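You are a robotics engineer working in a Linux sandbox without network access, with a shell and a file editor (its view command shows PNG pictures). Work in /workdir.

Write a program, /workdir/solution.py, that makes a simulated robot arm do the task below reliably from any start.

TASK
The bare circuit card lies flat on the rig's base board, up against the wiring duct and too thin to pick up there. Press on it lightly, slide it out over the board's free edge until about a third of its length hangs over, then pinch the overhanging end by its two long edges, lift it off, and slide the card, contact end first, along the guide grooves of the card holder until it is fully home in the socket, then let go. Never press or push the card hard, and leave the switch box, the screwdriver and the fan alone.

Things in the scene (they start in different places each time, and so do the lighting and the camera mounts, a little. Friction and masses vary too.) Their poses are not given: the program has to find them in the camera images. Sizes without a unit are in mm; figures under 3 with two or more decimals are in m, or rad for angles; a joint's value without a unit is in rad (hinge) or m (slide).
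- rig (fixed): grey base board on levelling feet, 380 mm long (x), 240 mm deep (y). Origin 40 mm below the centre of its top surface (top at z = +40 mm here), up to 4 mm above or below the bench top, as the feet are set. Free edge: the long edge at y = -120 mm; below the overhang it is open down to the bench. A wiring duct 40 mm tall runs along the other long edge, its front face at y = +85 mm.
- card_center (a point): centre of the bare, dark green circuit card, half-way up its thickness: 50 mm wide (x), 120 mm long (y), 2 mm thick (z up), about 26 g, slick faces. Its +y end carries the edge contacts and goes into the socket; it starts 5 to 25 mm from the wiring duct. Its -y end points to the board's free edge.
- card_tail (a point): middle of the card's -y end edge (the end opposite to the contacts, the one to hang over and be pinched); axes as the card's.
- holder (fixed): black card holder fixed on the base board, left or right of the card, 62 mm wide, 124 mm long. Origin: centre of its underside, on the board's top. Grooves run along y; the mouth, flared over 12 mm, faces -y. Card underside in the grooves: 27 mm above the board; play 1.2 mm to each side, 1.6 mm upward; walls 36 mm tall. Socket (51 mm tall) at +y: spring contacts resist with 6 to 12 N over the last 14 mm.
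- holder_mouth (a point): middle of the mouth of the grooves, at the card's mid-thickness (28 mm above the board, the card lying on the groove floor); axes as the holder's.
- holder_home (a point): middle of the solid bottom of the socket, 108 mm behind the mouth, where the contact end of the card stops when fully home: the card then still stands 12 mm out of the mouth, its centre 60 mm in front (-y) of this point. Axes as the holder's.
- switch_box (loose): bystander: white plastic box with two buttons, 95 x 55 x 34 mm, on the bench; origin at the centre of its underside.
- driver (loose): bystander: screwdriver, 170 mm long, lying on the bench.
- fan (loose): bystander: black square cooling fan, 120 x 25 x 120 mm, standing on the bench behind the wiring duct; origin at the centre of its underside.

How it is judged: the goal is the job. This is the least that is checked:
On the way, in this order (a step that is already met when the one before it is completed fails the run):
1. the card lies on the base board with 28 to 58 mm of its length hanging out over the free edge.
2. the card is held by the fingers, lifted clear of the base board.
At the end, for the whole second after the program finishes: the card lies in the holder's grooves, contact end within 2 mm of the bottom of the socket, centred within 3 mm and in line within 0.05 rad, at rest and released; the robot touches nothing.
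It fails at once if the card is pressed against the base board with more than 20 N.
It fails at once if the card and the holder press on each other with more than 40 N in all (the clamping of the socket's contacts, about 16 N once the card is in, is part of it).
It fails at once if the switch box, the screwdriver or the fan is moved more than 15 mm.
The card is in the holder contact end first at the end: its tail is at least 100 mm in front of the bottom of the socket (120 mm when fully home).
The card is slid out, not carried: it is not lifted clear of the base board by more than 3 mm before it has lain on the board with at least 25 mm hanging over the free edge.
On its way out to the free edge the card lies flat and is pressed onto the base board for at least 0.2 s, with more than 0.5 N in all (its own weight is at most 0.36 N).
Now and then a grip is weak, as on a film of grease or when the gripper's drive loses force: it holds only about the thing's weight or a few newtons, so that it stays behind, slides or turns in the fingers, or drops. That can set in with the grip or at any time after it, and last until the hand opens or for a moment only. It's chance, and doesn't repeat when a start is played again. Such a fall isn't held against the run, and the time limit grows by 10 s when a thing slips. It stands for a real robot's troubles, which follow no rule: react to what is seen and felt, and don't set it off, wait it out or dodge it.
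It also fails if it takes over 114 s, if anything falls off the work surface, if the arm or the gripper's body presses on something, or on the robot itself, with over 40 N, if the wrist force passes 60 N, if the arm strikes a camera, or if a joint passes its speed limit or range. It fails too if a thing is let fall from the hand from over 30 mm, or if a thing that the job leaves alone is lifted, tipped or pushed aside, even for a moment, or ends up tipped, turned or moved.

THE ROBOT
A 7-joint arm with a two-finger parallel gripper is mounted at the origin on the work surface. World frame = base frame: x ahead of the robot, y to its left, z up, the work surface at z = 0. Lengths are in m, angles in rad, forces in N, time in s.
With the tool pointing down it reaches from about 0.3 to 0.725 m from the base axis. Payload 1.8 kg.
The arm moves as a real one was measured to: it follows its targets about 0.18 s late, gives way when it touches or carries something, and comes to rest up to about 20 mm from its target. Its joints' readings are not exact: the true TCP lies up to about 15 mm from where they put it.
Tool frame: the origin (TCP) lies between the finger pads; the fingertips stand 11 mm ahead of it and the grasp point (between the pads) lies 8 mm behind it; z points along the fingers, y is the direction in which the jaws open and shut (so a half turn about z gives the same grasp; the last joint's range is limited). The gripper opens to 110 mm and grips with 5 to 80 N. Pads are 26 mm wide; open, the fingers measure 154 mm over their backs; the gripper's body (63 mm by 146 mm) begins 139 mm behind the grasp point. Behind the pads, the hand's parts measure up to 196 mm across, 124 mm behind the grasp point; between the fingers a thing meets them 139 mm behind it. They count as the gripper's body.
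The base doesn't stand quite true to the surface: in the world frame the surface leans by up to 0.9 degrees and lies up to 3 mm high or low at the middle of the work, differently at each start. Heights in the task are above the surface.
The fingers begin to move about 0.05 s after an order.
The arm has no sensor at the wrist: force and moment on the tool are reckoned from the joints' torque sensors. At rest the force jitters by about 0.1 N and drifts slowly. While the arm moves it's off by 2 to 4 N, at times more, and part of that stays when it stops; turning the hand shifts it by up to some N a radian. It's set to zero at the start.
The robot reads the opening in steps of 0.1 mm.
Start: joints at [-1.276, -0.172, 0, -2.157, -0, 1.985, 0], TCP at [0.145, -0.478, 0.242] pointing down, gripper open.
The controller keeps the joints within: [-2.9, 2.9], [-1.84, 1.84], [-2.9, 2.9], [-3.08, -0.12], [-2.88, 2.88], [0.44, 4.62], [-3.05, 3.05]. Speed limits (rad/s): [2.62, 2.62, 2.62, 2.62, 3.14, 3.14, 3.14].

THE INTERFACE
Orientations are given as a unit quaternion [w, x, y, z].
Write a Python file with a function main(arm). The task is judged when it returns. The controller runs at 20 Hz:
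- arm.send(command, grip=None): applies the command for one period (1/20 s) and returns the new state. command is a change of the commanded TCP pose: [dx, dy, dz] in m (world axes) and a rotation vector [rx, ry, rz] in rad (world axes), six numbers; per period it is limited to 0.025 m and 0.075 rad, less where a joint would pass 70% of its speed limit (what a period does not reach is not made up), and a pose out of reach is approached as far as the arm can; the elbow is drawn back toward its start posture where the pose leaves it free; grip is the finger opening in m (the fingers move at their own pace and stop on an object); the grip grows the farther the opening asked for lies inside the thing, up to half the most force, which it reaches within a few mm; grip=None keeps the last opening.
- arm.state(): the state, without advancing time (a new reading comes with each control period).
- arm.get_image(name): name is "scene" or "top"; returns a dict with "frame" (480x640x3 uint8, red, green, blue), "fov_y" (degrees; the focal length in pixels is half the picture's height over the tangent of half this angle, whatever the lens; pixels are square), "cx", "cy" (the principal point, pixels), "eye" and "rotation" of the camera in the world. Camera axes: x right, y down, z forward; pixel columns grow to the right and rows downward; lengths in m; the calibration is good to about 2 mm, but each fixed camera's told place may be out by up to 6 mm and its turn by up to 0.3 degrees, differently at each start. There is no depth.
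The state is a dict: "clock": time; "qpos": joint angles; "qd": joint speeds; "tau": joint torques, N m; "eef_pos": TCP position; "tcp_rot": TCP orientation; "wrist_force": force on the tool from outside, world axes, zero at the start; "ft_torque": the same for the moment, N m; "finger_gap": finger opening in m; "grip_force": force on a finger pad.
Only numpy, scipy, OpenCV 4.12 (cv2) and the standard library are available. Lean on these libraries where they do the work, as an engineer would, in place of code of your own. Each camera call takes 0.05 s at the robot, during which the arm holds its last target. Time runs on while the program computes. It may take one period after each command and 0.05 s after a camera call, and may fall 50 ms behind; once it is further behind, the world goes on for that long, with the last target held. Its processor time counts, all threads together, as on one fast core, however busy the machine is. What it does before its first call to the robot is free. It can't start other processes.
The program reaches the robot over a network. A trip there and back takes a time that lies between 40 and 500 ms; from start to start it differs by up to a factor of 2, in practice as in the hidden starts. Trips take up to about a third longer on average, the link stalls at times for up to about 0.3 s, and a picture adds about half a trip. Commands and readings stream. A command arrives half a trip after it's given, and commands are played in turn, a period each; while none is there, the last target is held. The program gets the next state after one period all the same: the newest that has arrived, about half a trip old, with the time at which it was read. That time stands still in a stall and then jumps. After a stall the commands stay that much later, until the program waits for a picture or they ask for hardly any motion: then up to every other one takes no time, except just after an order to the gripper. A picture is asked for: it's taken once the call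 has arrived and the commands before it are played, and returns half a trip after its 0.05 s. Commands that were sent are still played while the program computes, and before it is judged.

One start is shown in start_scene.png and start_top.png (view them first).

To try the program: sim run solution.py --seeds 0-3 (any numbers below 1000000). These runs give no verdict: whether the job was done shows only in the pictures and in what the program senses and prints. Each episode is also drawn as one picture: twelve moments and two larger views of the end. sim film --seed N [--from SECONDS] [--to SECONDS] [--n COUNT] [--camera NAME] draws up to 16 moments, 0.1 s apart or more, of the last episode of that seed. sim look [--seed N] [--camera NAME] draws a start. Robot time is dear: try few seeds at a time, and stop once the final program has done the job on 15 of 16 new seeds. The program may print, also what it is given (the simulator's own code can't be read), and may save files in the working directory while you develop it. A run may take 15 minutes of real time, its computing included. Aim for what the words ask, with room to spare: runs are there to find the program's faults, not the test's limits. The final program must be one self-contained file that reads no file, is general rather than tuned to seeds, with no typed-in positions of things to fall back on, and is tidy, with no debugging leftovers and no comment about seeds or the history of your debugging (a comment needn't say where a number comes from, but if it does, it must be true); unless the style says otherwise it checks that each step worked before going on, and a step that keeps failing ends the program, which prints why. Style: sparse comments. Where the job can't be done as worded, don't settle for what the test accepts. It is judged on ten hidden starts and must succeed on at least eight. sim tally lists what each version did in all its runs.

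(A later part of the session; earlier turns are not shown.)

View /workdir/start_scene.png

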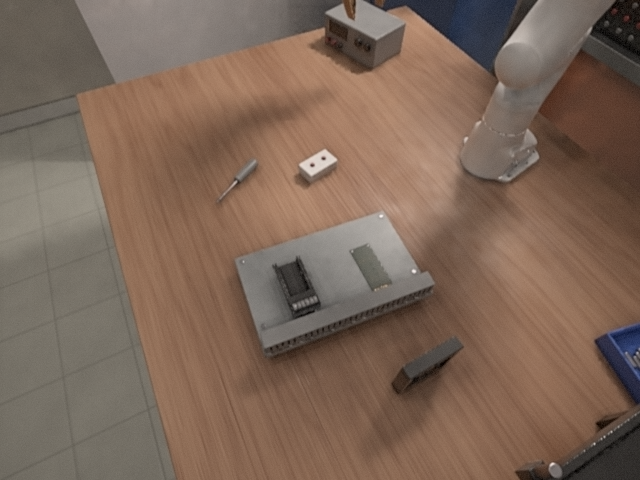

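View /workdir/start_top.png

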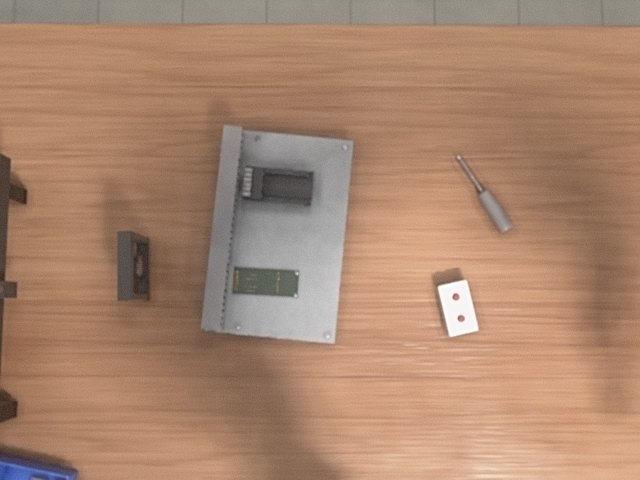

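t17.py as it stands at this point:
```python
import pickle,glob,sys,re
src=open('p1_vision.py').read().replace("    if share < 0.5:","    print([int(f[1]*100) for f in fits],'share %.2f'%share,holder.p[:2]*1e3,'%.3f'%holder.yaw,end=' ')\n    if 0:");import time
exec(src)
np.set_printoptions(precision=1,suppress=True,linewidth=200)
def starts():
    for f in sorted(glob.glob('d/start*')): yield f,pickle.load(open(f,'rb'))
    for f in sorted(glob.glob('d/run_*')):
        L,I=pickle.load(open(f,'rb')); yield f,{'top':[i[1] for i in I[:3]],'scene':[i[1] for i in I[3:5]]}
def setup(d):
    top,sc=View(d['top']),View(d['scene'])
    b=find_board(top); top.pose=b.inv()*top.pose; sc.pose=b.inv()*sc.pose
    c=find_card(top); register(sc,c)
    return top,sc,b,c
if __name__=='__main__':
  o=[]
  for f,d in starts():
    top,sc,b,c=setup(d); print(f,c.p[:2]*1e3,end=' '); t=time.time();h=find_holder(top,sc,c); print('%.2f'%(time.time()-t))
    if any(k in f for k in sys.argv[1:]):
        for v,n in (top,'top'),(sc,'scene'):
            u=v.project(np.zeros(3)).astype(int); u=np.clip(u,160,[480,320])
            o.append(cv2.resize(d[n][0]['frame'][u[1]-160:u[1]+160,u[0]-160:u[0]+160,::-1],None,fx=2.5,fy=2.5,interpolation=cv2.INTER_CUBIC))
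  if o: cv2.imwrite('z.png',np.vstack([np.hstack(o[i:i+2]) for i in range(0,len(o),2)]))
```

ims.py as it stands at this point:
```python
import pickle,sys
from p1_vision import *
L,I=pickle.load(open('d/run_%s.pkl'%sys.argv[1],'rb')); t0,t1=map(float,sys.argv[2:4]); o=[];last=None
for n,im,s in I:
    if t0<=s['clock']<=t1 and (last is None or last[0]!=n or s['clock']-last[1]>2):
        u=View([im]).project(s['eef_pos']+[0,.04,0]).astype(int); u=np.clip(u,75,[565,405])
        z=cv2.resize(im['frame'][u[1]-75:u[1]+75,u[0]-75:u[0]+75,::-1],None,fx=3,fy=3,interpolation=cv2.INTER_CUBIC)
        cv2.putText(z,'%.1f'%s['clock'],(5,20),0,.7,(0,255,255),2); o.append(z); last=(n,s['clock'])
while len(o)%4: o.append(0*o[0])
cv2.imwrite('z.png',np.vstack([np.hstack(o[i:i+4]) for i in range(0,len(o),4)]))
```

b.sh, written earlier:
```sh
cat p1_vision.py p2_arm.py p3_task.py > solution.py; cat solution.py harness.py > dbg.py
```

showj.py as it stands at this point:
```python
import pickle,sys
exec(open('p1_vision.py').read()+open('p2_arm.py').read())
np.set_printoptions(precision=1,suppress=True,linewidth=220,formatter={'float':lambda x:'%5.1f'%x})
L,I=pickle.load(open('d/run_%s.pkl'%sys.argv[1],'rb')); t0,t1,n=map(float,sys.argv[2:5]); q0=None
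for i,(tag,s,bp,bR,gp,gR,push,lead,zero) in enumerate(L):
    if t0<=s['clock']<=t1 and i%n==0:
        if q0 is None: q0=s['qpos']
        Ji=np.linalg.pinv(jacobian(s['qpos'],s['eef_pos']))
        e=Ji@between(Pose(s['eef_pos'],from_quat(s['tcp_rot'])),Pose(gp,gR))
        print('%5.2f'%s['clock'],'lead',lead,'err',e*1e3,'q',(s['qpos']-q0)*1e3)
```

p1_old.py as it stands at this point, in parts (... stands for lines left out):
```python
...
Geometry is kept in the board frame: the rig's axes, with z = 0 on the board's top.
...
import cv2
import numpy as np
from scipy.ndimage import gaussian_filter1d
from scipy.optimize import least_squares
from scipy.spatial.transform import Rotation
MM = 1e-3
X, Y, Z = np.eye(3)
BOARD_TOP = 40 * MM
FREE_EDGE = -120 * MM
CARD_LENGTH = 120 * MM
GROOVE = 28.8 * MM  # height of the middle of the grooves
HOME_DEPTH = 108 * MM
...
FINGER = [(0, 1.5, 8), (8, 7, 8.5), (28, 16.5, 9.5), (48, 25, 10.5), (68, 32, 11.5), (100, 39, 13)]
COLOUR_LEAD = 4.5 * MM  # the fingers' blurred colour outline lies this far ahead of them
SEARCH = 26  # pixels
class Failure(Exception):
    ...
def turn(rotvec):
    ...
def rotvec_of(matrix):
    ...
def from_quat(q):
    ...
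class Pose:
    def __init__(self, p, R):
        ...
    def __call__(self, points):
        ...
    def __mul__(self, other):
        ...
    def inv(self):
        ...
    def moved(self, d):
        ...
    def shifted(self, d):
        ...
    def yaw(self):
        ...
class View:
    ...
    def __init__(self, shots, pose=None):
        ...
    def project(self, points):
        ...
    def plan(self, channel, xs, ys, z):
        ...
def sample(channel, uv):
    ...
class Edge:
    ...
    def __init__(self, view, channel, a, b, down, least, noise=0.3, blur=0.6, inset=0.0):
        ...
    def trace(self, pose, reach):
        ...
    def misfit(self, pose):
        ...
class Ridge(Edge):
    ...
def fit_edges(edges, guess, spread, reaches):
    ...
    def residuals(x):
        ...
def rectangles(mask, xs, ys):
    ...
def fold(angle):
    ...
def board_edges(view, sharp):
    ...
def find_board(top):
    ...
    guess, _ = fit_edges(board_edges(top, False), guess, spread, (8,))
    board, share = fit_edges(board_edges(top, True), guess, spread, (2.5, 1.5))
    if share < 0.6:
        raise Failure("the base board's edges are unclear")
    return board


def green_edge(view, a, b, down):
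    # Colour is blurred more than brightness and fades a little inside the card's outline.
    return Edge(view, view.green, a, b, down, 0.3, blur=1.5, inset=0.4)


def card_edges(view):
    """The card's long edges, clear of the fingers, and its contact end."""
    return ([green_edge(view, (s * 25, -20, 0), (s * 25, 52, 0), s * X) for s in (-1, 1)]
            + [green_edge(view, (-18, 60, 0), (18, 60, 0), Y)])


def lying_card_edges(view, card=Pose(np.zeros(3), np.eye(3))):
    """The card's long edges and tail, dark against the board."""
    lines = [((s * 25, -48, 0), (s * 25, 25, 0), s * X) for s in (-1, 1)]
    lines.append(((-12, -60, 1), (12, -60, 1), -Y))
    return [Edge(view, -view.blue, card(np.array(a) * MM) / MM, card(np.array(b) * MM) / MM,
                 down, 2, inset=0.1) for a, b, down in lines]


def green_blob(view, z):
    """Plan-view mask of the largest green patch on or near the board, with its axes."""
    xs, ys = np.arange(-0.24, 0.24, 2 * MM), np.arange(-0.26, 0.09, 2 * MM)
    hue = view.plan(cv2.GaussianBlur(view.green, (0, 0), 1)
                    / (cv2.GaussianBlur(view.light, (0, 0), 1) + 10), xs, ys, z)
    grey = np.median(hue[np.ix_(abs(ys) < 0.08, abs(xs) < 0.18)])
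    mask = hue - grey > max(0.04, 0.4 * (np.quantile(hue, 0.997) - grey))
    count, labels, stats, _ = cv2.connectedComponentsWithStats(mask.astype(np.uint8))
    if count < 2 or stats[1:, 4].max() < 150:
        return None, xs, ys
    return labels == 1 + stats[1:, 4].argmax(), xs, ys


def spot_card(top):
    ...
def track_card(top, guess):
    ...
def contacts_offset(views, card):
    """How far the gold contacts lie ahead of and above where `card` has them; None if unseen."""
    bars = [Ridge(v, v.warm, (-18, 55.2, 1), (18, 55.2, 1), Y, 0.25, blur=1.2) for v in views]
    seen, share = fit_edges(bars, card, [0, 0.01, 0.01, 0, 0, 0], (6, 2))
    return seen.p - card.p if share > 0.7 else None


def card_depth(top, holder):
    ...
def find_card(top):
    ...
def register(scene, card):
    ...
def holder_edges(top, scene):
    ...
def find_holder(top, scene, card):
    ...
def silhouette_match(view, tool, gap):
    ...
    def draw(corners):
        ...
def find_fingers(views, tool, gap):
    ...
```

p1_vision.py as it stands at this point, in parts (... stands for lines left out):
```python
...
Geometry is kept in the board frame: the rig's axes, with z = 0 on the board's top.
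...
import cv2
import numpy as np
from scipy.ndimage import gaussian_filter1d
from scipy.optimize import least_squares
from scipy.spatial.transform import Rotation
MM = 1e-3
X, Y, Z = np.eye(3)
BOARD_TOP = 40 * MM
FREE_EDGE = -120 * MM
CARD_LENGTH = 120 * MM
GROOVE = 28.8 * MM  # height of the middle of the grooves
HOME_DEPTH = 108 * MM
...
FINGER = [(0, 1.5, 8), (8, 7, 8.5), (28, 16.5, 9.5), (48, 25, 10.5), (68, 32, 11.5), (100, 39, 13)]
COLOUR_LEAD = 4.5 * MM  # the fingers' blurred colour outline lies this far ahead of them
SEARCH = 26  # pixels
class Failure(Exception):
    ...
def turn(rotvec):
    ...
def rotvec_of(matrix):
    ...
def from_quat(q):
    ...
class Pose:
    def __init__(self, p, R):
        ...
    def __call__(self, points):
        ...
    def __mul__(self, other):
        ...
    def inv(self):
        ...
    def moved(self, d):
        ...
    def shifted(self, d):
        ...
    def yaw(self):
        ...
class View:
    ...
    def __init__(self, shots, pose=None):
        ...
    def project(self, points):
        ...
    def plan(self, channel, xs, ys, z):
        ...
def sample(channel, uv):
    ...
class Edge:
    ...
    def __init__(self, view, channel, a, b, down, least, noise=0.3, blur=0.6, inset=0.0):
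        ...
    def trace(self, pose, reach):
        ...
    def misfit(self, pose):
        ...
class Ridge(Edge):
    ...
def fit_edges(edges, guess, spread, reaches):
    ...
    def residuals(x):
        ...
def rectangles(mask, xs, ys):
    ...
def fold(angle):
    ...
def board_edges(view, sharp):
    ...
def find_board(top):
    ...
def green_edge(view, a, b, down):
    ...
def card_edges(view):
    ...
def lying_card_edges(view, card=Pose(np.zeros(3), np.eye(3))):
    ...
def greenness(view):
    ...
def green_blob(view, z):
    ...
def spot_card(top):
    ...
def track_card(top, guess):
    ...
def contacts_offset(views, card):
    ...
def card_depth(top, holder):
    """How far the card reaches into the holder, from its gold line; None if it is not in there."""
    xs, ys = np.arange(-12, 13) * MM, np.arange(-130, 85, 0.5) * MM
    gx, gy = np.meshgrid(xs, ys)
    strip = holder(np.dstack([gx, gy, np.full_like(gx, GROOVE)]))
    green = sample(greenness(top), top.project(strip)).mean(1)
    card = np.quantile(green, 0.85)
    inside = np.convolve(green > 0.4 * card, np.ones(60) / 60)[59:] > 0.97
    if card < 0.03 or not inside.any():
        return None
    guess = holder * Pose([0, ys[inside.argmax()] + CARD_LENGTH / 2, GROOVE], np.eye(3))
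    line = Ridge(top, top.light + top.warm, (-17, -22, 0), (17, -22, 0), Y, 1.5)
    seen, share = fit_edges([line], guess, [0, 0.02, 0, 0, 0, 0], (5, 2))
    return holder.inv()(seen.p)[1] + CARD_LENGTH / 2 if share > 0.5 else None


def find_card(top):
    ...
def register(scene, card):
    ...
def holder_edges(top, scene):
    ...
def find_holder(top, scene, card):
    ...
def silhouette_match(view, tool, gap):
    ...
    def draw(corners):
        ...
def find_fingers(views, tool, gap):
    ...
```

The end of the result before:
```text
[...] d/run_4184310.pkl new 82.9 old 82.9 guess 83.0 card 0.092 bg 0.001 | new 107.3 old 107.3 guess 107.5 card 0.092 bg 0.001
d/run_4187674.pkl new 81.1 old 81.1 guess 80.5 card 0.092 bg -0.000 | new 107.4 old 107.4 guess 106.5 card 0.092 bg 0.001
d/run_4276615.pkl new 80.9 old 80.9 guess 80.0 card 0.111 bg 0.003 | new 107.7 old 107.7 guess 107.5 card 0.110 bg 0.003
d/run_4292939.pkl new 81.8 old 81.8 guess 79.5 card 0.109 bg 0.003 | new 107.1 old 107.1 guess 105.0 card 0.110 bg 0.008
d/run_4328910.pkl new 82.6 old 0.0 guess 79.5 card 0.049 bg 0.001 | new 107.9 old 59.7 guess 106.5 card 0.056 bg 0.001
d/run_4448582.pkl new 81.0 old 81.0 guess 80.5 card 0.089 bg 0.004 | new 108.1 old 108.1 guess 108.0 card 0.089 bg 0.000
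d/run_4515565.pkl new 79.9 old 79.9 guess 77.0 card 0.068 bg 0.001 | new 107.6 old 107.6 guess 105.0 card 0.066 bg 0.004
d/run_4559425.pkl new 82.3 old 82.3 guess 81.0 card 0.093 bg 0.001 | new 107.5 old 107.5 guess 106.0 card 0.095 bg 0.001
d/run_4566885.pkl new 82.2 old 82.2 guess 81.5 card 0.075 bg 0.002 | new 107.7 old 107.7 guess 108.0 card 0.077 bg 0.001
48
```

```bash
cd /workdir; cat > t21.py <<'E'
import t17,io,contextlib
from t17 import *
R=[]
for f,d in starts():
    top,sc,b,c=setup(d); t1=View(d['top'][:1],top.pose)
    xs,ys=np.linspace(-.18,.18,60),np.linspace(-.08,.08,30)
    cx,cy=c.p[0]+np.linspace(-.015,.015,10),c.p[1]+np.linspace(-.04,.04,20)
    g=greenness(t1); bo=t1.plan(g,xs,ys,0)
    p,share=fit_edges(card_edges(t1),c,[.01,.01,0,0,0,.05],(8,3,2))
    R.append((np.median(t1.plan(g,cx,cy,0)),f,'noise %.3f'%(1.48*np.median(abs(bo))),'green board %.1f card %.1f'%(np.median(t1.plan(t1.green,xs,ys,0)),np.median(t1.plan(t1.green,cx,cy,0))),'light %.0f %.0f'%(np.median(t1.plan(t1.light,xs,ys,0)),np.median(t1.plan(t1.light,cx,cy,0))),'share %.2f'%share,(p.p-c.p)[:2]*1e3,'%.3f'%(p.yaw-c.yaw)))
for r in sorted(R,key=lambda r:r[0]): print('%.3f'%r[0],*r[1:])
E
python3 t21.py; python3 ims.py 4328910 24 42
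```

View /workdir/z.png

```text
0.058 d/start_4121887.pkl noise 0.002 green board 2.1 card 7.8 light 149 99 share 0.95 [ -0.6 -12.1] -0.000
0.061 d/start_4187674.pkl noise 0.002 green board -1.3 card 5.7 light 129 101 share 1.00 [0.1 2.2] 0.013
0.061 d/run_4187674.pkl noise 0.002 green board -1.3 card 5.7 light 129 101 share 1.00 [0.1 2.2] 0.013
0.062 d/start_4251419.pkl noise 0.003 green board -0.0 card 6.2 light 136 90 share 1.00 [0.1 1.3] -0.015
0.062 d/start_4195333.pkl noise 0.002 green board -0.5 card 6.1 light 140 93 share 1.00 [-0.3 -1.5] -0.010
0.062 d/start_4193850.pkl noise 0.002 green board -2.0 card 6.8 light 177 123 share 1.00 [0.2 0.6] -0.003
0.064 d/start_4497337.pkl noise 0.002 green board 2.1 card 8.1 light 134 94 share 0.95 [-0.5 -2.8] -0.004
0.064 d/start_4144179.pkl noise 0.003 green board 0.8 card 7.1 light 149 96 share 0.95 [-0.5 -3.7] -0.001
0.064 d/start_4458178.pkl noise 0.002 green board 1.5 card 7.9 light 165 98 share 0.91 [ 0.1 -6.2] 0.009
0.066 d/run_4328910.pkl noise 0.002 green board 2.7 card 8.5 light 153 95 share 1.00 [ 0.  -0.1] -0.004
0.069 d/start_4346549.pkl noise 0.002 green board -1.0 card 7.1 light 154 103 share 1.00 [0.3 0.8] 0.002
0.070 d/run_4566885.pkl noise 0.002 green board 1.2 card 7.8 light 148 91 share 1.00 [-0.6 -0.4] 0.000
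0.071 d/run_4515565.pkl noise 0.002 green board 1.1 card 7.8 light 152 90 share 0.91 [-0.1  0.9] -0.007
0.077 d/run_4063219.pkl noise 0.002 green board 4.0 card 9.4 light 148 82 share 0.86 [-0.7 -2.6] -0.020
0.080 d/start_4082286.pkl noise 0.002 green board 1.0 card 8.5 light 135 89 share 1.00 [-0.2 -1.7] 0.005
0.081 d/start_4112994.pkl noise 0.002 green board -4.0 card 6.6 light 162 106 share 1.00 [ 0.  -0.6] -0.006
0.083 d/start_4296851.pkl noise 0.001 green board 0.5 card 8.5 light 142 88 share 1.00 [-0.2 -0.4] -0.001
0.083 d/start_4481341.pkl noise 0.002 green board 3.8 card 9.5 light 140 78 share 1.00 [-0.2 -8.1] 0.010
0.084 d/run_4141375.pkl noise 0.002 green board 1.8 card 9.4 light 164 90 share 0.95 [-0.5 -6.5] -0.011
0.087 d/start_4243694.pkl noise 0.002 green board -2.0 card 8.0 light 160 100 share 1.00 [-0.1 -0.5] -0.009
0.087 d/start_4401274.pkl noise 0.002 green board 1.1 card 8.2 light 137 78 share 1.00 [-0.4 -1.2] -0.006
0.087 d/start_4100178.pkl noise 0.002 green board -2.5 card 6.4 light 129 83 share 1.00 [0.3 0.9] -0.007
0.087 d/start_4181674.pkl noise 0.001 green board 1.6 card 10.4 light 180 97 share 1.00 [-0.5 -2. ] -0.005
0.091 d/start_4532443.pkl noise 0.001 green board -0.2 card 9.5 light 153 97 share 1.00 [ 0.1 -3.5] 0.008
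0.092 d/start_4193032.pkl noise 0.001 green board -0.7 card 7.6 light 144 78 share 1.00 [-0.3 -1.8] -0.012
0.093 d/start_4184310.pkl noise 0.002 green board 1.1 card 9.4 light 136 82 share 1.00 [-0.5 -1. ] -0.003
0.093 d/run_4184310.pkl noise 0.002 green board 1.1 card 9.4 light 136 82 share 1.00 [-0.5 -1.1] -0.002
0.095 d/start_4439051.pkl noise 0.002 green board -1.7 card 7.7 light 142 84 share 0.95 [ 0.  -3.5] 0.003
0.098 d/run_4559425.pkl noise 0.002 green board -1.3 card 7.4 light 137 75 share 0.95 [-0.3 -1.2] -0.005
0.098 d/start_4290468.pkl noise 0.002 green board -0.8 card 8.5 light 133 84 share 1.00 [-0.5 -0.5] -0.005
0.098 d/run_4448582.pkl noise 0.002 green board 1.0 card 8.3 light 132 70 share 1.00 [-0.3 -0.8] -0.009
0.100 d/start_4248680.pkl noise 0.002 green board -0.3 card 8.6 light 133 80 share 1.00 [-0.   0.8] -0.004
0.100 d/run_3948510.pkl noise 0.002 green board -3.7 card 8.7 light 168 102 share 1.00 [0.3 1.3] -0.004
0.101 d/run_4292939.pkl noise 0.001 green board 0.1 card 10.1 light 155 90 share 1.00 [-0.2  0.1] -0.004
0.102 d/start_4243576.pkl noise 0.001 green board 2.0 card 11.1 light 168 89 share 1.00 [-0.1 -1.5] -0.002
0.103 d/start_4015122.pkl noise 0.002 green board -0.7 card 8.7 light 133 83 share 1.00 [-0.1 -0.4] 0.001
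0.104 d/start_4039968.pkl noise 0.002 green board -1.6 card 8.2 light 139 79 share 1.00 [ 0.1 -2.1] -0.000
0.104 d/run_4039968.pkl noise 0.002 green board -1.6 card 8.2 light 139 79 share 1.00 [ 0.1 -2.1] -0.000
0.104 d/start_4296132.pkl noise 0.002 green board -0.1 card 9.8 light 147 84 share 0.91 [-0.7 12.7] 0.002
0.105 d/run_4168295.pkl noise 0.002 green board -0.6 card 9.4 light 142 85 share 1.00 [-0.2 -1.6] -0.002
0.105 d/start_4168295.pkl noise 0.002 green board -0.6 card 9.4 light 142 85 share 1.00 [-0.2 -1.7] -0.001
0.105 d/run_4127276.pkl noise 0.002 green board -1.0 card 10.2 light 167 96 share 1.00 [ 0.2 -0.6] 0.005
0.105 d/start_4127276.pkl noise 0.002 green board -1.0 card 10.2 light 166 96 share 1.00 [ 0.2 -0.6] 0.005
0.108 d/run_4276615.pkl noise 0.002 green board -2.0 card 8.6 light 134 83 share 1.00 [ 0.2 -1.3] 0.003
0.109 d/start_4147281.pkl noise 0.002 green board -0.5 card 8.9 light 129 75 share 1.00 [-0.1 -0.4] 0.002
0.109 d/run_4147281.pkl noise 0.002 green board -0.5 card 8.9 light 129 75 share 1.00 [-0.  -0.3] 0.001
0.112 d/start_4311707.pkl noise 0.002 green board -1.9 card 8.5 light 142 77 share 1.00 [0.2 0.3] 0.001
0.120 d/start_4217506.pkl noise 0.002 green board -1.7 card 11.5 light 158 94 share 1.00 [-0.4 -1.4] -0.002
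```

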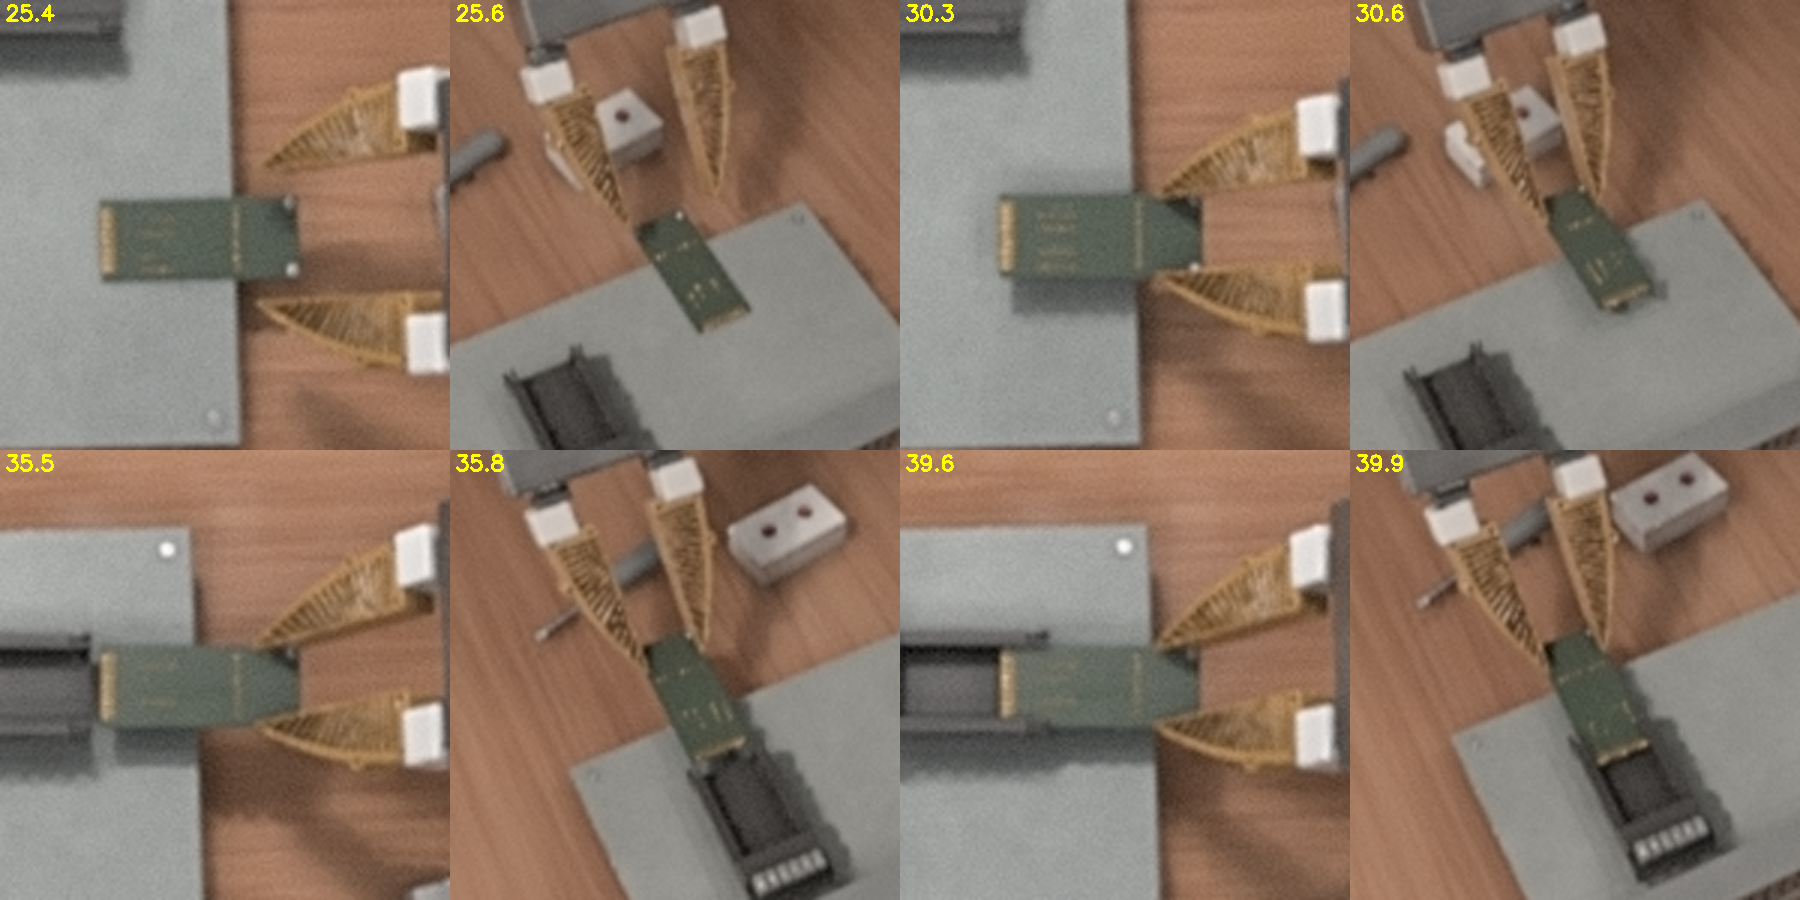

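```bash
cd /workdir; cp p1_vision.py p1_old.py; python3 - <<'E'
s=open('p1_vision.py').read()
a=s.index("def green_edge"); b=s.index("def lying_card_edges")
s=s[:a]+'''def contact_bar(view):
    return Ridge(view, view.warm, (-18, 55.2, 1), (18, 55.2, 1), Y, 0.25, blur=1.2)


def card_edges(view):
    """The card's long edges, clear of the fingers, and its gold contacts."""
    # Colour is blurred more than brightness and fades a little inside the card's outline.
    return [Edge(view, view.green, (s * 25, -20, 0), (s * 25, 52, 0), s * X, 0.3,
                 blur=1.5, inset=0.4) for s in (-1, 1)] + [contact_bar(view)]


'''+s[b:]
for x,y in [("    bars = [Ridge(v, v.warm, (-18, 55.2, 1), (18, 55.2, 1), Y, 0.25, blur=1.2) for v in views]\n","    bars = [contact_bar(view) for view in views]\n"),("max(0.04, 0.4","max(0.025, 0.4"),("card < 0.03 or","card < 0.02 or")]:
    assert x in s; s=s.replace(x,y)
open('p1_vision.py','w').write(s)
E
python3 t21.py | cut -c1-28,80-; cat > t22.py <<'E'
import pickle,glob
import p1_vision as N, p1_old as O, numpy as np
from p1_vision import *
np.set_printoptions(precision=1,suppress=True)
for f in sorted(glob.glob('d/run_*')):
    L,I=pickle.load(open(f,'rb'))
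    top,sc=View([i[1] for i in I[:3]]),View([i[1] for i in I[3:5]])
    b=find_board(top); top.pose=b.inv()*top.pose; c=find_card(top)
    k=next((k for k in range(6,len(I)) if I[k][0]=='top' and I[k][2]['finger_gap']>.07),None)
    if k is None: continue
    v=View([I[k][1]],top.pose); g=spot_card(v); print(f,'blob %.1f'%(g.p[1]*1e3),end=' ')
    for dy in -8,0,8:
        G=g.shifted(dy*MM*Y); n,o=N.track_card(v,G),O.track_card(v,G)
        print('| new',n and n.p[:2]*1e3,'old',o and o.p[:2]*1e3,end=' ')
    print()
E
python3 t22.py
```

```text
0.058 d/start_4121887.pkl nore 1.00 [-0.2  0.4] -0.010
0.061 d/start_4187674.pkl nohare 1.00 [0.2 1.7] 0.013
0.061 d/run_4187674.pkl noisre 1.00 [0.2 1.7] 0.013
0.062 d/start_4251419.pkl noare 1.00 [0.1 1.2] -0.014
0.062 d/start_4195333.pkl noare 1.00 [-0.3 -1.9] -0.010
0.062 d/start_4193850.pkl nohare 1.00 [0.2 1. ] -0.002
0.064 d/start_4497337.pkl nore 1.00 [-0.6 -0.7] -0.001
0.064 d/start_4144179.pkl nore 1.00 [-0.3 -0.2] -0.003
0.064 d/start_4458178.pkl nore 1.00 [-0.1  0.1] 0.006
0.066 d/run_4328910.pkl nois 1.00 [0.  0.9] -0.002
0.069 d/start_4346549.pkl nohare 1.00 [0.2 1. ] 0.001
0.070 d/run_4566885.pkl nois 1.00 [-0.6 -0.7] -0.000
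0.071 d/run_4515565.pkl nois 1.00 [-0.1  0. ] -0.008
0.077 d/run_4063219.pkl nois 0.91 [-0.6 -1. ] -0.012
0.080 d/start_4082286.pkl nore 1.00 [-0.3 -0.7] 0.003
0.081 d/start_4112994.pkl nohare 1.00 [ 0.  -0.8] -0.008
0.083 d/start_4296851.pkl nore 1.00 [-0.2 -0.7] -0.003
0.083 d/start_4481341.pkl nore 1.00 [-0.3  0.1] 0.003
0.084 d/run_4141375.pkl nois 1.00 [-0.2 -1.9] -0.010
0.087 d/start_4243694.pkl nohare 1.00 [-0.1 -0.3] -0.008
0.087 d/start_4401274.pkl nore 1.00 [-0.4 -1. ] -0.007
0.087 d/start_4100178.pkl noare 1.00 [0.3 1.4] -0.007
0.087 d/start_4181674.pkl noare 1.00 [-0.5 -1.2] -0.007
0.091 d/start_4532443.pkl noare 1.00 [ 0.1 -0. ] 0.002
0.092 d/start_4193032.pkl noare 1.00 [-0.2 -1.6] -0.011
0.093 d/start_4184310.pkl nore 1.00 [-0.5 -0.8] -0.004
0.093 d/run_4184310.pkl nois 1.00 [-0.5 -0.8] -0.002
0.095 d/start_4439051.pkl noare 1.00 [ 0.2 -0. ] 0.005
0.098 d/run_4559425.pkl noise 1.00 [-0.3 -0.6] -0.005
0.098 d/start_4290468.pkl noare 1.00 [-0.5 -0.5] -0.006
0.098 d/run_4448582.pkl nois 1.00 [-0.2 -0.5] -0.008
0.100 d/start_4248680.pkl noare 1.00 [-0.1  1. ] -0.003
0.100 d/run_3948510.pkl noisre 1.00 [0.3 0.5] -0.003
0.101 d/run_4292939.pkl noise 1.00 [-0.2  0.3] -0.004
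0.102 d/start_4243576.pkl noare 1.00 [-0.1 -0.3] -0.001
0.103 d/start_4015122.pkl noare 1.00 [-0.2  0.3] -0.003
0.104 d/start_4039968.pkl noare 1.00 [ 0.1 -1.2] 0.001
0.104 d/run_4039968.pkl noise 1.00 [ 0.1 -1.2] 0.001
0.104 d/start_4296132.pkl noare 1.00 [-0.2 -0.1] 0.007
0.105 d/run_4168295.pkl noise 1.00 [-0.1  0.2] -0.003
0.105 d/start_4168295.pkl noare 1.00 [-0.1  0.2] -0.002
0.105 d/run_4127276.pkl noisre 1.00 [0.2 0.4] 0.005
0.105 d/start_4127276.pkl nohare 1.00 [0.2 0.4] 0.005
0.108 d/run_4276615.pkl noise 1.00 [ 0.1 -0.9] 0.001
0.109 d/start_4147281.pkl noare 1.00 [ 0.  -0.1] 0.004
0.109 d/run_4147281.pkl noise 1.00 [ 0. -0.] 0.004
0.112 d/start_4311707.pkl noare 1.00 [0.2 0.4] -0.001
0.120 d/start_4217506.pkl nohare 1.00 [-0.4 -0.3] -0.002
d/run_3948510.pkl blob -101.0 | new [  92.  -100.8] old [  92.  -100.6] | new [  92.  -100.8] old [  92.  -100.6] | new [  92.  -100.8] old [  92.  -100.6] 
d/run_4039968.pkl blob -98.9 | new [ -86.9 -100. ] old [-86.9 -99.9] | new [ -86.9 -100. ] old [-86.9 -99.9] | new [ -86.9 -100. ] old [-86.9 -99.9] 
d/run_4063219.pkl blob -96.0 | new [-86.3 -96.9] old [-86.3 -97.7] | new [-86.3 -96.9] old [-86.3 -97.7] | new [-86.3 -96.9] old [-86.3 -97.7] 
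d/run_4127276.pkl blob -97.0 | new [ 91.2 -95.4] old [ 91.2 -96.6] | new [ 91.2 -95.4] old [ 91.2 -96.6] | new [ 91.2 -95.4] old [ 91.2 -96.6] 
d/run_4141375.pkl blob -100.7 | new [ 96.1 -99.2] old [  95.8 -103. ] | new [ 96.1 -99.1] old [  95.8 -103. ] | new [ 96.1 -99.1] old [  95.9 -102.9] 
d/run_4147281.pkl blob -98.0 | new [ 81.5 -95.4] old [ 81.5 -96.4] | new [ 81.5 -95.4] old [ 81.5 -96.4] | new [ 81.5 -95.4] old [ 81.5 -96.3] 
d/run_4168295.pkl blob -100.0 | new [-87.5 -98.6] old [-87.5 -99.1] | new [-87.5 -98.6] old [-87.5 -99.1] | new [-87.5 -98.6] old [-87.5 -99.1] 
d/run_4184310.pkl blob -100.0 | new [  96.5 -100.5] old [  96.6 -100.5] | new [  96.5 -100.5] old [  96.6 -100.5] | new [  96.5 -100.5] old [  96.6 -100.5] 
d/run_4187674.pkl blob -99.0 | new [ 83.  -97.3] old [ 83.1 -97. ] | new [ 83.  -97.3] old [ 83.1 -97. ] | new [ 83.  -97.3] old [ 83.1 -97. ] 
d/run_4276615.pkl blob -102.0 | new [  75.8 -103.5] old [  75.8 -103.8] | new [  75.8 -103.5] old [  75.8 -103.8] | new [  75.8 -103.5] old [  75.8 -103.8] 
d/run_4292939.pkl blob -101.0 | new [-75.1 -99.3] old [ -75.1 -100.3] | new [-75.1 -99.3] old [ -75.1 -100.3] | new [-75.1 -99.3] old [ -75.1 -100.3] 
d/run_4328910.pkl blob -101.0 | new [-67.  -98.7] old [-66.9 -99.8] | new [-67.  -98.7] old [-66.9 -99.8] | new [-67.  -98.6] old [-66.9 -99.8] 
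d/run_4448582.pkl blob -98.0 | new [-69.5 -99.7] old [-69.5 -99.9] | new [-69.5 -99.7] old [-69.5 -99.9] | new [-69.5 -99.6] old [-69.5 -99.9] 
d/run_4515565.pkl blob -101.0 | new [  96.5 -100.8] old [  96.6 -101.2] | new [  96.5 -100.8] old [  96.6 -101.2] | new [  96.5 -100.8] old [  96.6 -101.1] 
d/run_4559425.pkl blob -102.0 | new [  83.2 -101.4] old [  83.2 -101.3] | new [  83.2 -101.4] old [  83.2 -101.3] | new [  83.2 -101.4] old [  83.2 -101.3] 
d/run_4566885.pkl blob -96.0 | new [-63.7 -98.7] old [-63.7 -98.2] | new [-63.7 -98.7] old [-63.7 -98.2] | new [-63.7 -98.7] old [-63.7 -98.2]
```

```bash
cd /workdir; sh b.sh; md5sum solution.py; sim run solution.py --seeds 500-505 2>&1 | grep -v -e drawn -e printed
```

```text
24e0ff55883bd9b38962ce5b5bd2e1a5  solution.py
seed 500: ran (65.41 s, 0.13 s of it while the program computed)
  peaks (forces smoothed over 0.04 s; joint_speed as a share of its limit): {'wrist_N': 15.75, 'joint_speed': 0.23}
     26.7 s: the card hangs over by 38 mm
     48.8 s: the card is 81.3 mm into the holder
     64.0 s: the card is 106.9 mm into the holder
    The card is home.
seed 501: ran (63.38 s, 0.11 s of it while the program computed)
  peaks (forces smoothed over 0.04 s; joint_speed as a share of its limit): {'wrist_N': 14.55, 'joint_speed': 0.28}
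     25.5 s: the card hangs over by 40 mm
     48.7 s: the card is 82.3 mm into the holder
     62.0 s: the card is 107.3 mm into the holder
    The card is home.
seed 502: ran (64.58 s, 0.12 s of it while the program computed)
  peaks (forces smoothed over 0.04 s; joint_speed as a share of its limit): {'wrist_N': 16.9, 'joint_speed': 0.31}
     26.6 s: the card hangs over by 41 mm
     48.6 s: the card is 80.3 mm into the holder
     63.2 s: the card is 108.0 mm into the holder
    The card is home.
seed 503: ran (61.71 s, 0.12 s of it while the program computed)
  peaks (forces smoothed over 0.04 s; joint_speed as a share of its limit): {'wrist_N': 13.56, 'joint_speed': 0.24}
     25.7 s: the card hangs over by 39 mm
     45.8 s: the card is 81.9 mm into the holder
     60.3 s: the card is 107.6 mm into the holder
    The card is home.
seed 504: ran (61.76 s, 0.08 s of it while the program computed)
  peaks (forces smoothed over 0.04 s; joint_speed as a share of its limit): {'wrist_N': 13.94, 'joint_speed': 0.23}
     24.7 s: the card hangs over by 40 mm
     45.9 s: the card is 80.9 mm into the holder
     60.4 s: the card is 107.8 mm into the holder
    The card is home.
seed 505: ran (64.46 s, 0.27 s of it while the program computed)
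  peaks (forces smoothed over 0.04 s; joint_speed as a share of its limit): {'wrist_N': 13.25, 'joint_speed': 0.28}
     27.2 s: the card hangs over by 40 mm
     49.3 s: the card is 80.8 mm into the holder
     63.1 s: the card is 107.2 mm into the holder
    The card is home.
6 run
```

```bash
cd /workdir; sim run solution.py --seeds 506-510 2>&1 | grep -v -e drawn -e printed
```

```text
seed 506: ran (61.91 s, 0.23 s of it while the program computed)
  peaks (forces smoothed over 0.04 s; joint_speed as a share of its limit): {'wrist_N': 14.65, 'joint_speed': 0.31}
     24.9 s: the card hangs over by 40 mm
     46.6 s: the card is 83.5 mm into the holder
     60.5 s: the card is 107.5 mm into the holder
    The card is home.
seed 507: ran (66.08 s, 0.12 s of it while the program computed)
  peaks (forces smoothed over 0.04 s; joint_speed as a share of its limit): {'wrist_N': 17.15, 'joint_speed': 0.23}
     26.5 s: the card hangs over by 38 mm
     49.2 s: the card is 81.5 mm into the holder
     64.7 s: the card is 107.9 mm into the holder
    The card is home.
seed 508: ran (64.98 s, 0.14 s of it while the program computed)
  peaks (forces smoothed over 0.04 s; joint_speed as a share of its limit): {'wrist_N': 16.04, 'joint_speed': 0.33}
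     27.4 s: the card hangs over by 41 mm
     49.8 s: the card is 80.9 mm into the holder
     63.6 s: the card is 107.6 mm into the holder
    The card is home.
seed 509: ran (61.56 s, 0.13 s of it while the program computed)
  peaks (forces smoothed over 0.04 s; joint_speed as a share of its limit): {'wrist_N': 15.4, 'joint_speed': 0.23}
     23.7 s: the card hangs over by 39 mm
     44.7 s: the card is 80.4 mm into the holder
     60.2 s: the card is 107.7 mm into the holder
    The card is home.
seed 510: ran (66.87 s, 0.15 s of it while the program computed)
  peaks (forces smoothed over 0.04 s; joint_speed as a share of its limit): {'wrist_N': 15.89, 'joint_speed': 0.31}
     26.9 s: the card hangs over by 41 mm
     52.0 s: the card is 81.4 mm into the holder
     65.5 s: the card is 108.2 mm into the holder
    The card is home.
5 run
```

```bash
cd /workdir; sim run solution.py --seeds 511-515 2>&1 | grep -v -e drawn -e printed
```

```text
seed 511: ran (83.83 s, 0.09 s of it while the program computed)
  peaks (forces smoothed over 0.04 s; joint_speed as a share of its limit): {'wrist_N': 15.35, 'joint_speed': 0.29}
     25.6 s: the card hangs over by 41 mm
     29.9 s: the grip is weak
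     32.9 s: the card hangs over by 42 mm
     37.9 s: the card has turned in the fingers
     45.7 s: the card hangs over by 41 mm
     68.3 s: the card is 83.7 mm into the holder
     82.4 s: the card is 107.5 mm into the holder
    The card is home.
seed 512: ran (64.91 s, 0.13 s of it while the program computed)
  peaks (forces smoothed over 0.04 s; joint_speed as a share of its limit): {'wrist_N': 14.41, 'joint_speed': 0.25}
     23.3 s: the card hangs over by 37 mm
     48.2 s: the card is 80.8 mm into the holder
     63.5 s: the card is 107.4 mm into the holder
    The card is home.
seed 513: ran (63.83 s, 0.14 s of it while the program computed)
  peaks (forces smoothed over 0.04 s; joint_speed as a share of its limit): {'wrist_N': 14.77, 'joint_speed': 0.32}
     25.9 s: the card hangs over by 40 mm
     48.3 s: the card is 81.3 mm into the holder
     62.5 s: the card is 107.6 mm into the holder
    The card is home.
seed 514: ran (68.07 s, 0.11 s of it while the program computed)
  peaks (forces smoothed over 0.04 s; joint_speed as a share of its limit): {'wrist_N': 17.5, 'joint_speed': 0.32}
     28.6 s: the card hangs over by 39 mm
     52.1 s: the card is 80.6 mm into the holder
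     66.7 s: the card is 107.1 mm into the holder
    The card is home.
seed 515: ran (64.92 s, 0.15 s of it while the program computed)
  peaks (forces smoothed over 0.04 s; joint_speed as a share of its limit): {'wrist_N': 13.61, 'joint_speed': 0.25}
     25.1 s: the card hangs over by 39 mm
     49.4 s: the card is 81.3 mm into the holder
     63.5 s: the card is 107.4 mm into the holder
    The card is home.
5 run
```

```bash
cd /workdir; python3 - <<'E'
import cv2,numpy as np,glob,os
o=[]
for s in range(500,516):
    a=cv2.imread(max(glob.glob('pics/film_*_%d.png'%s),key=os.path.getmtime))
    z=cv2.resize(a[790:1030,210:450],None,fx=2,fy=2,interpolation=cv2.INTER_CUBIC); cv2.putText(z,str(s),(5,25),0,.8,(0,255,255),2); o.append(z)
cv2.imwrite('z.png',np.vstack([np.hstack(o[i:i+4]) for i in range(0,16,4)]))
E
sim tally | tail -14; md5sum solution.py; grep -nE "open\(|pickle|seed|print\(" solution.py; wc -l solution.py
```

View /workdir/z.png

```text
versions 1-6: 11 runs
version 7, dbg.py: 3 runs, on seeds 3-5; peak wrist force 15 N, highest fall 0 mm, largest shift of a thing to be left alone 0 mm
version 8, dbg.py: 4 runs, on seeds 4-7; peak wrist force 16 N, highest fall 6 mm, largest shift of a thing to be left alone 0 mm
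version 9, dbg.py: 6 runs, on seeds 6-11; peak wrist force 23 N, highest fall 1 mm, largest shift of a thing to be left alone 0 mm
version 10, dbg.py: 4 runs, on seeds 4,8,12-13; peak wrist force 16 N, highest fall 0 mm, largest shift of a thing to be left alone 0 mm
version 11, solution.py: 11 runs, on seeds 100-110; peak wrist force 17 N, highest fall 1 mm, largest shift of a thing to be left alone 0 mm
version 12, grab.py: 26 runs, on seeds 108,110,200-223; peak wrist force 0 N, highest fall 0 mm, largest shift of a thing to be left alone 0 mm
version 13, solution.py: 6 runs, on seeds 300-305; peak wrist force 18 N, highest fall 3 mm, largest shift of a thing to be left alone 0 mm
version 14, dbg.py: 1 runs, on seeds 301; peak wrist force 15 N, highest fall 0 mm, largest shift of a thing to be left alone 0 mm
version 15, dbg.py: 2 runs, on seeds 108,110; peak wrist force 16 N, highest fall 0 mm, largest shift of a thing to be left alone 0 mm
version 16, solution.py: 11 runs, on seeds 400-410; peak wrist force 18 N, highest fall 0 mm, largest shift of a thing to be left alone 0 mm
version 17, dbg.py: 1 runs, on seeds 406; peak wrist force 14 N, highest fall 0 mm, largest shift of a thing to be left alone 0 mm
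version 18, solution.py as it stands: 16 runs, on seeds 500-515; peak wrist force 18 N, highest fall 1 mm, largest shift of a thing to be left alone 0 mm
24e0ff55883bd9b38962ce5b5bd2e1a5  solution.py
556:        print(f"{self.arm.state()['clock']:5.1f} s: {message}")
921:        print("The card is home.")
923:        print("Stopped:", failure)
923 solution.py
```

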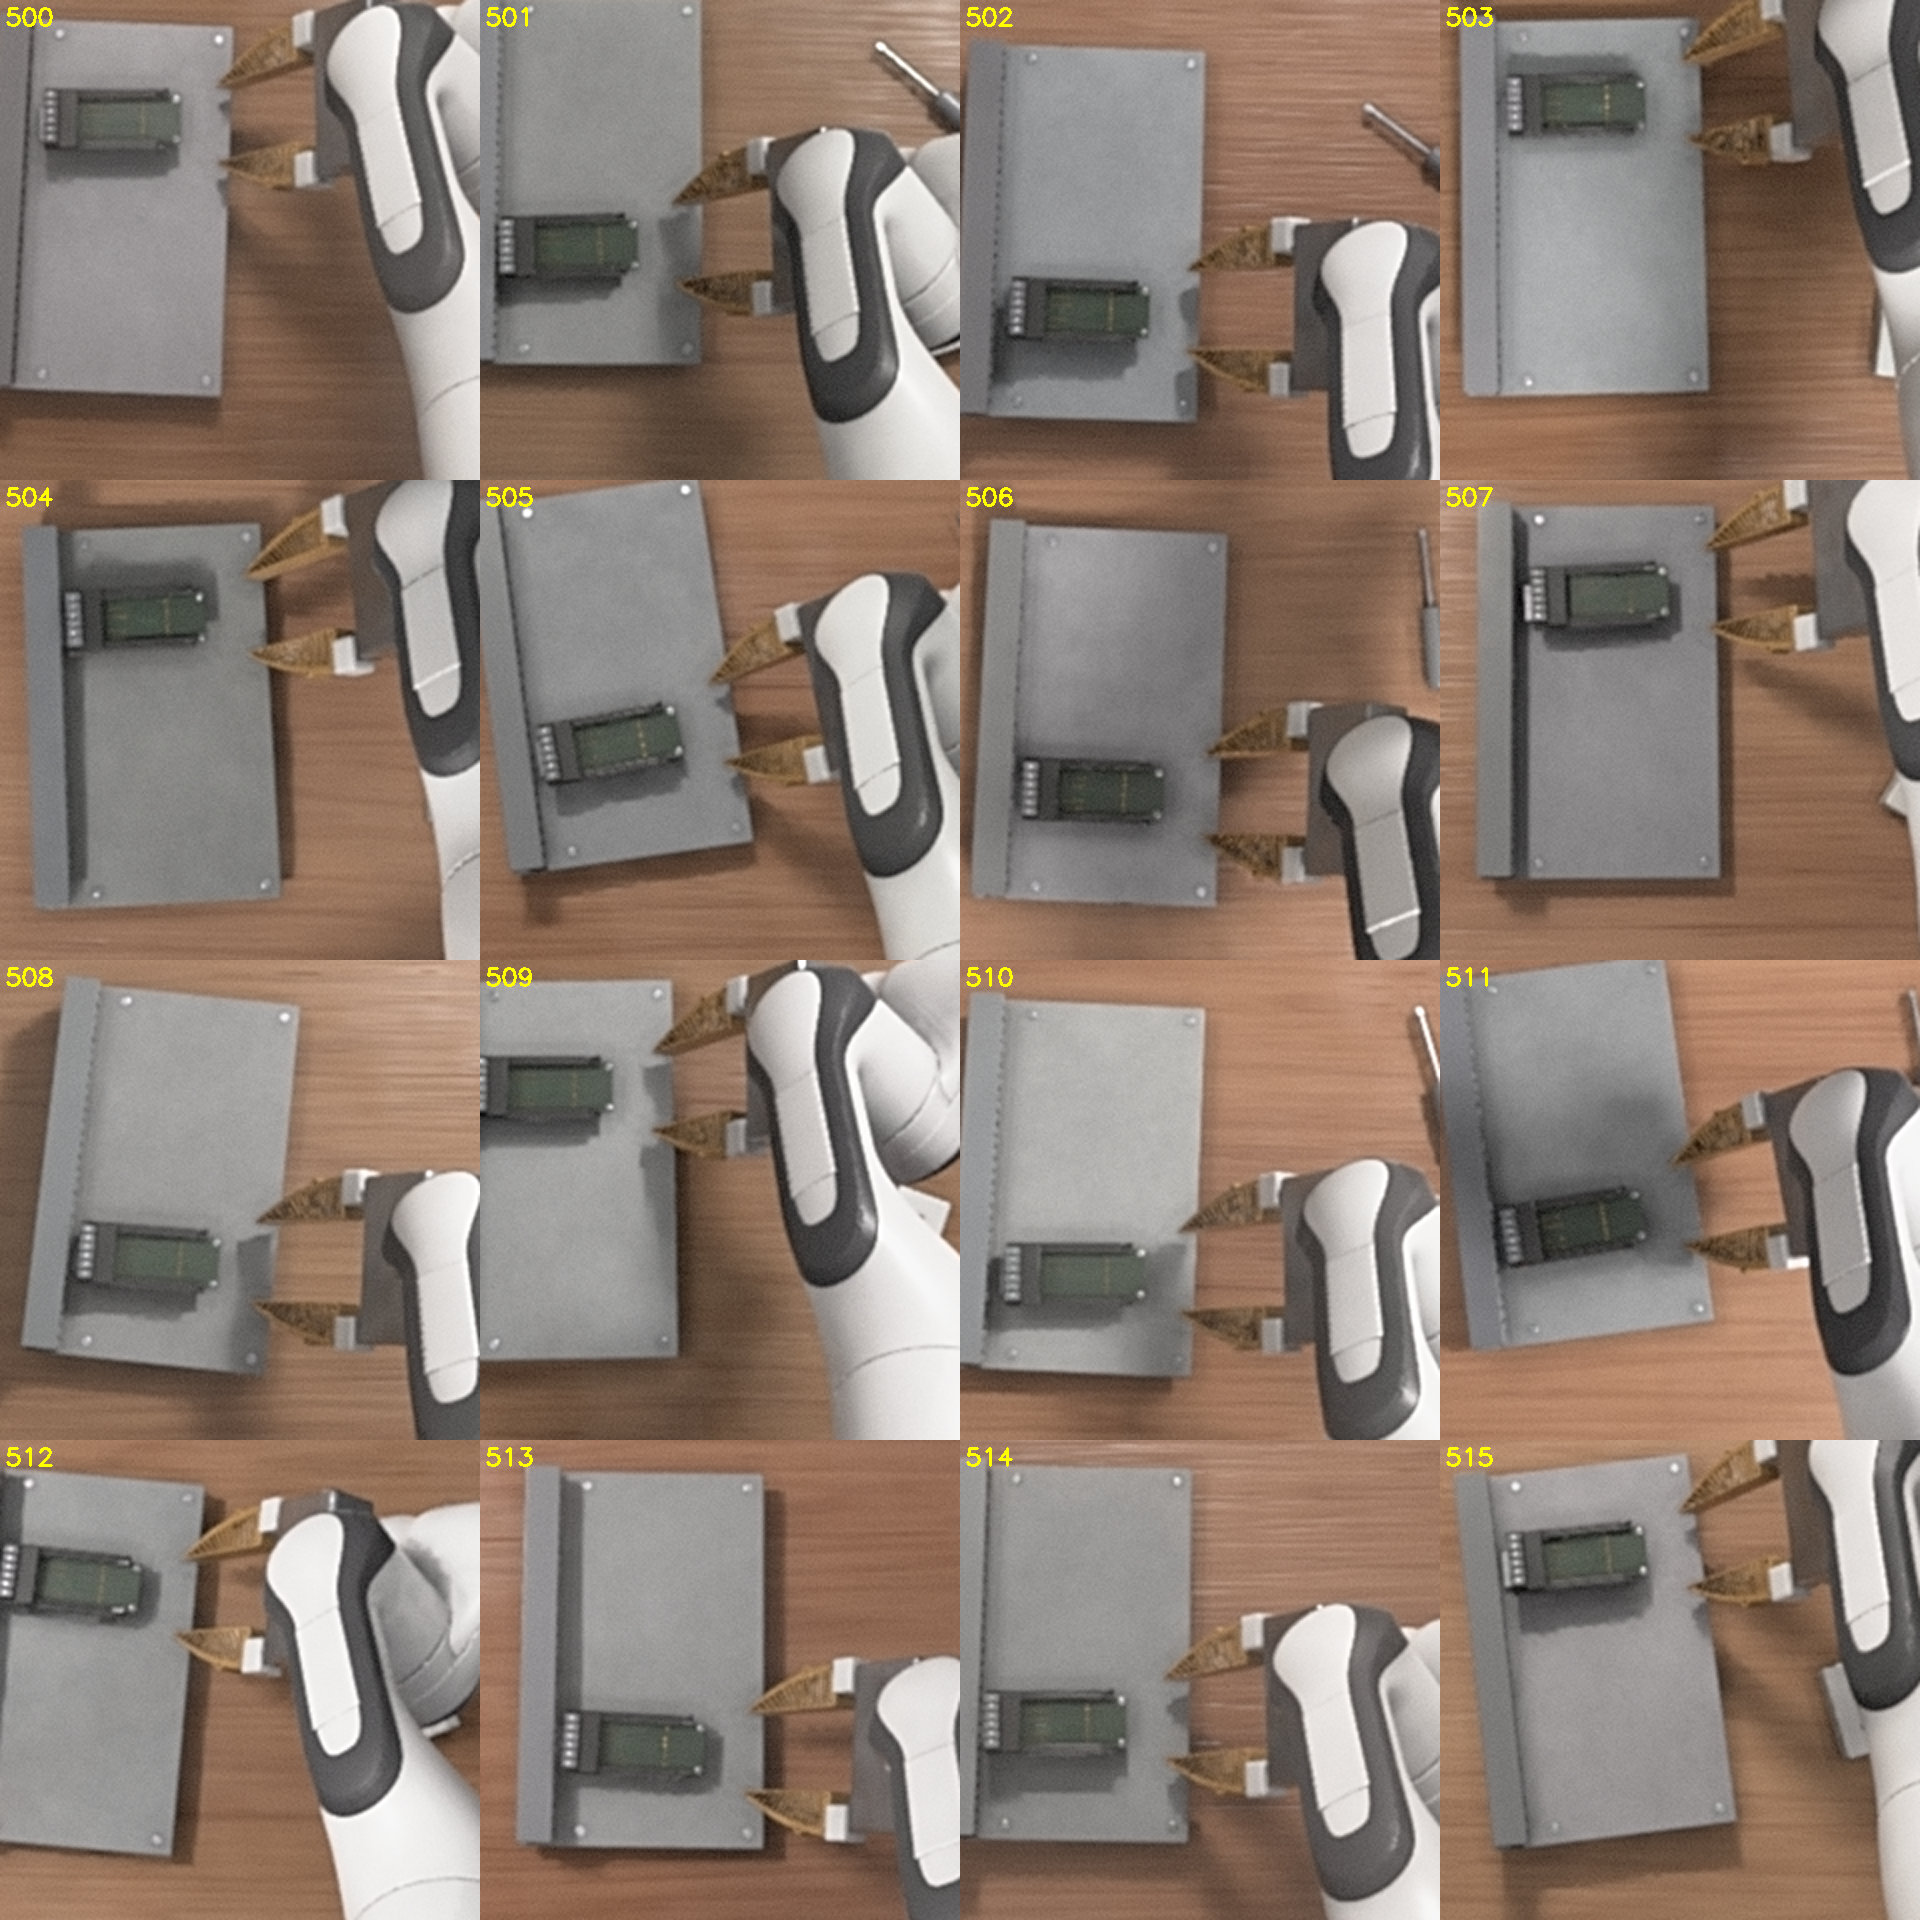

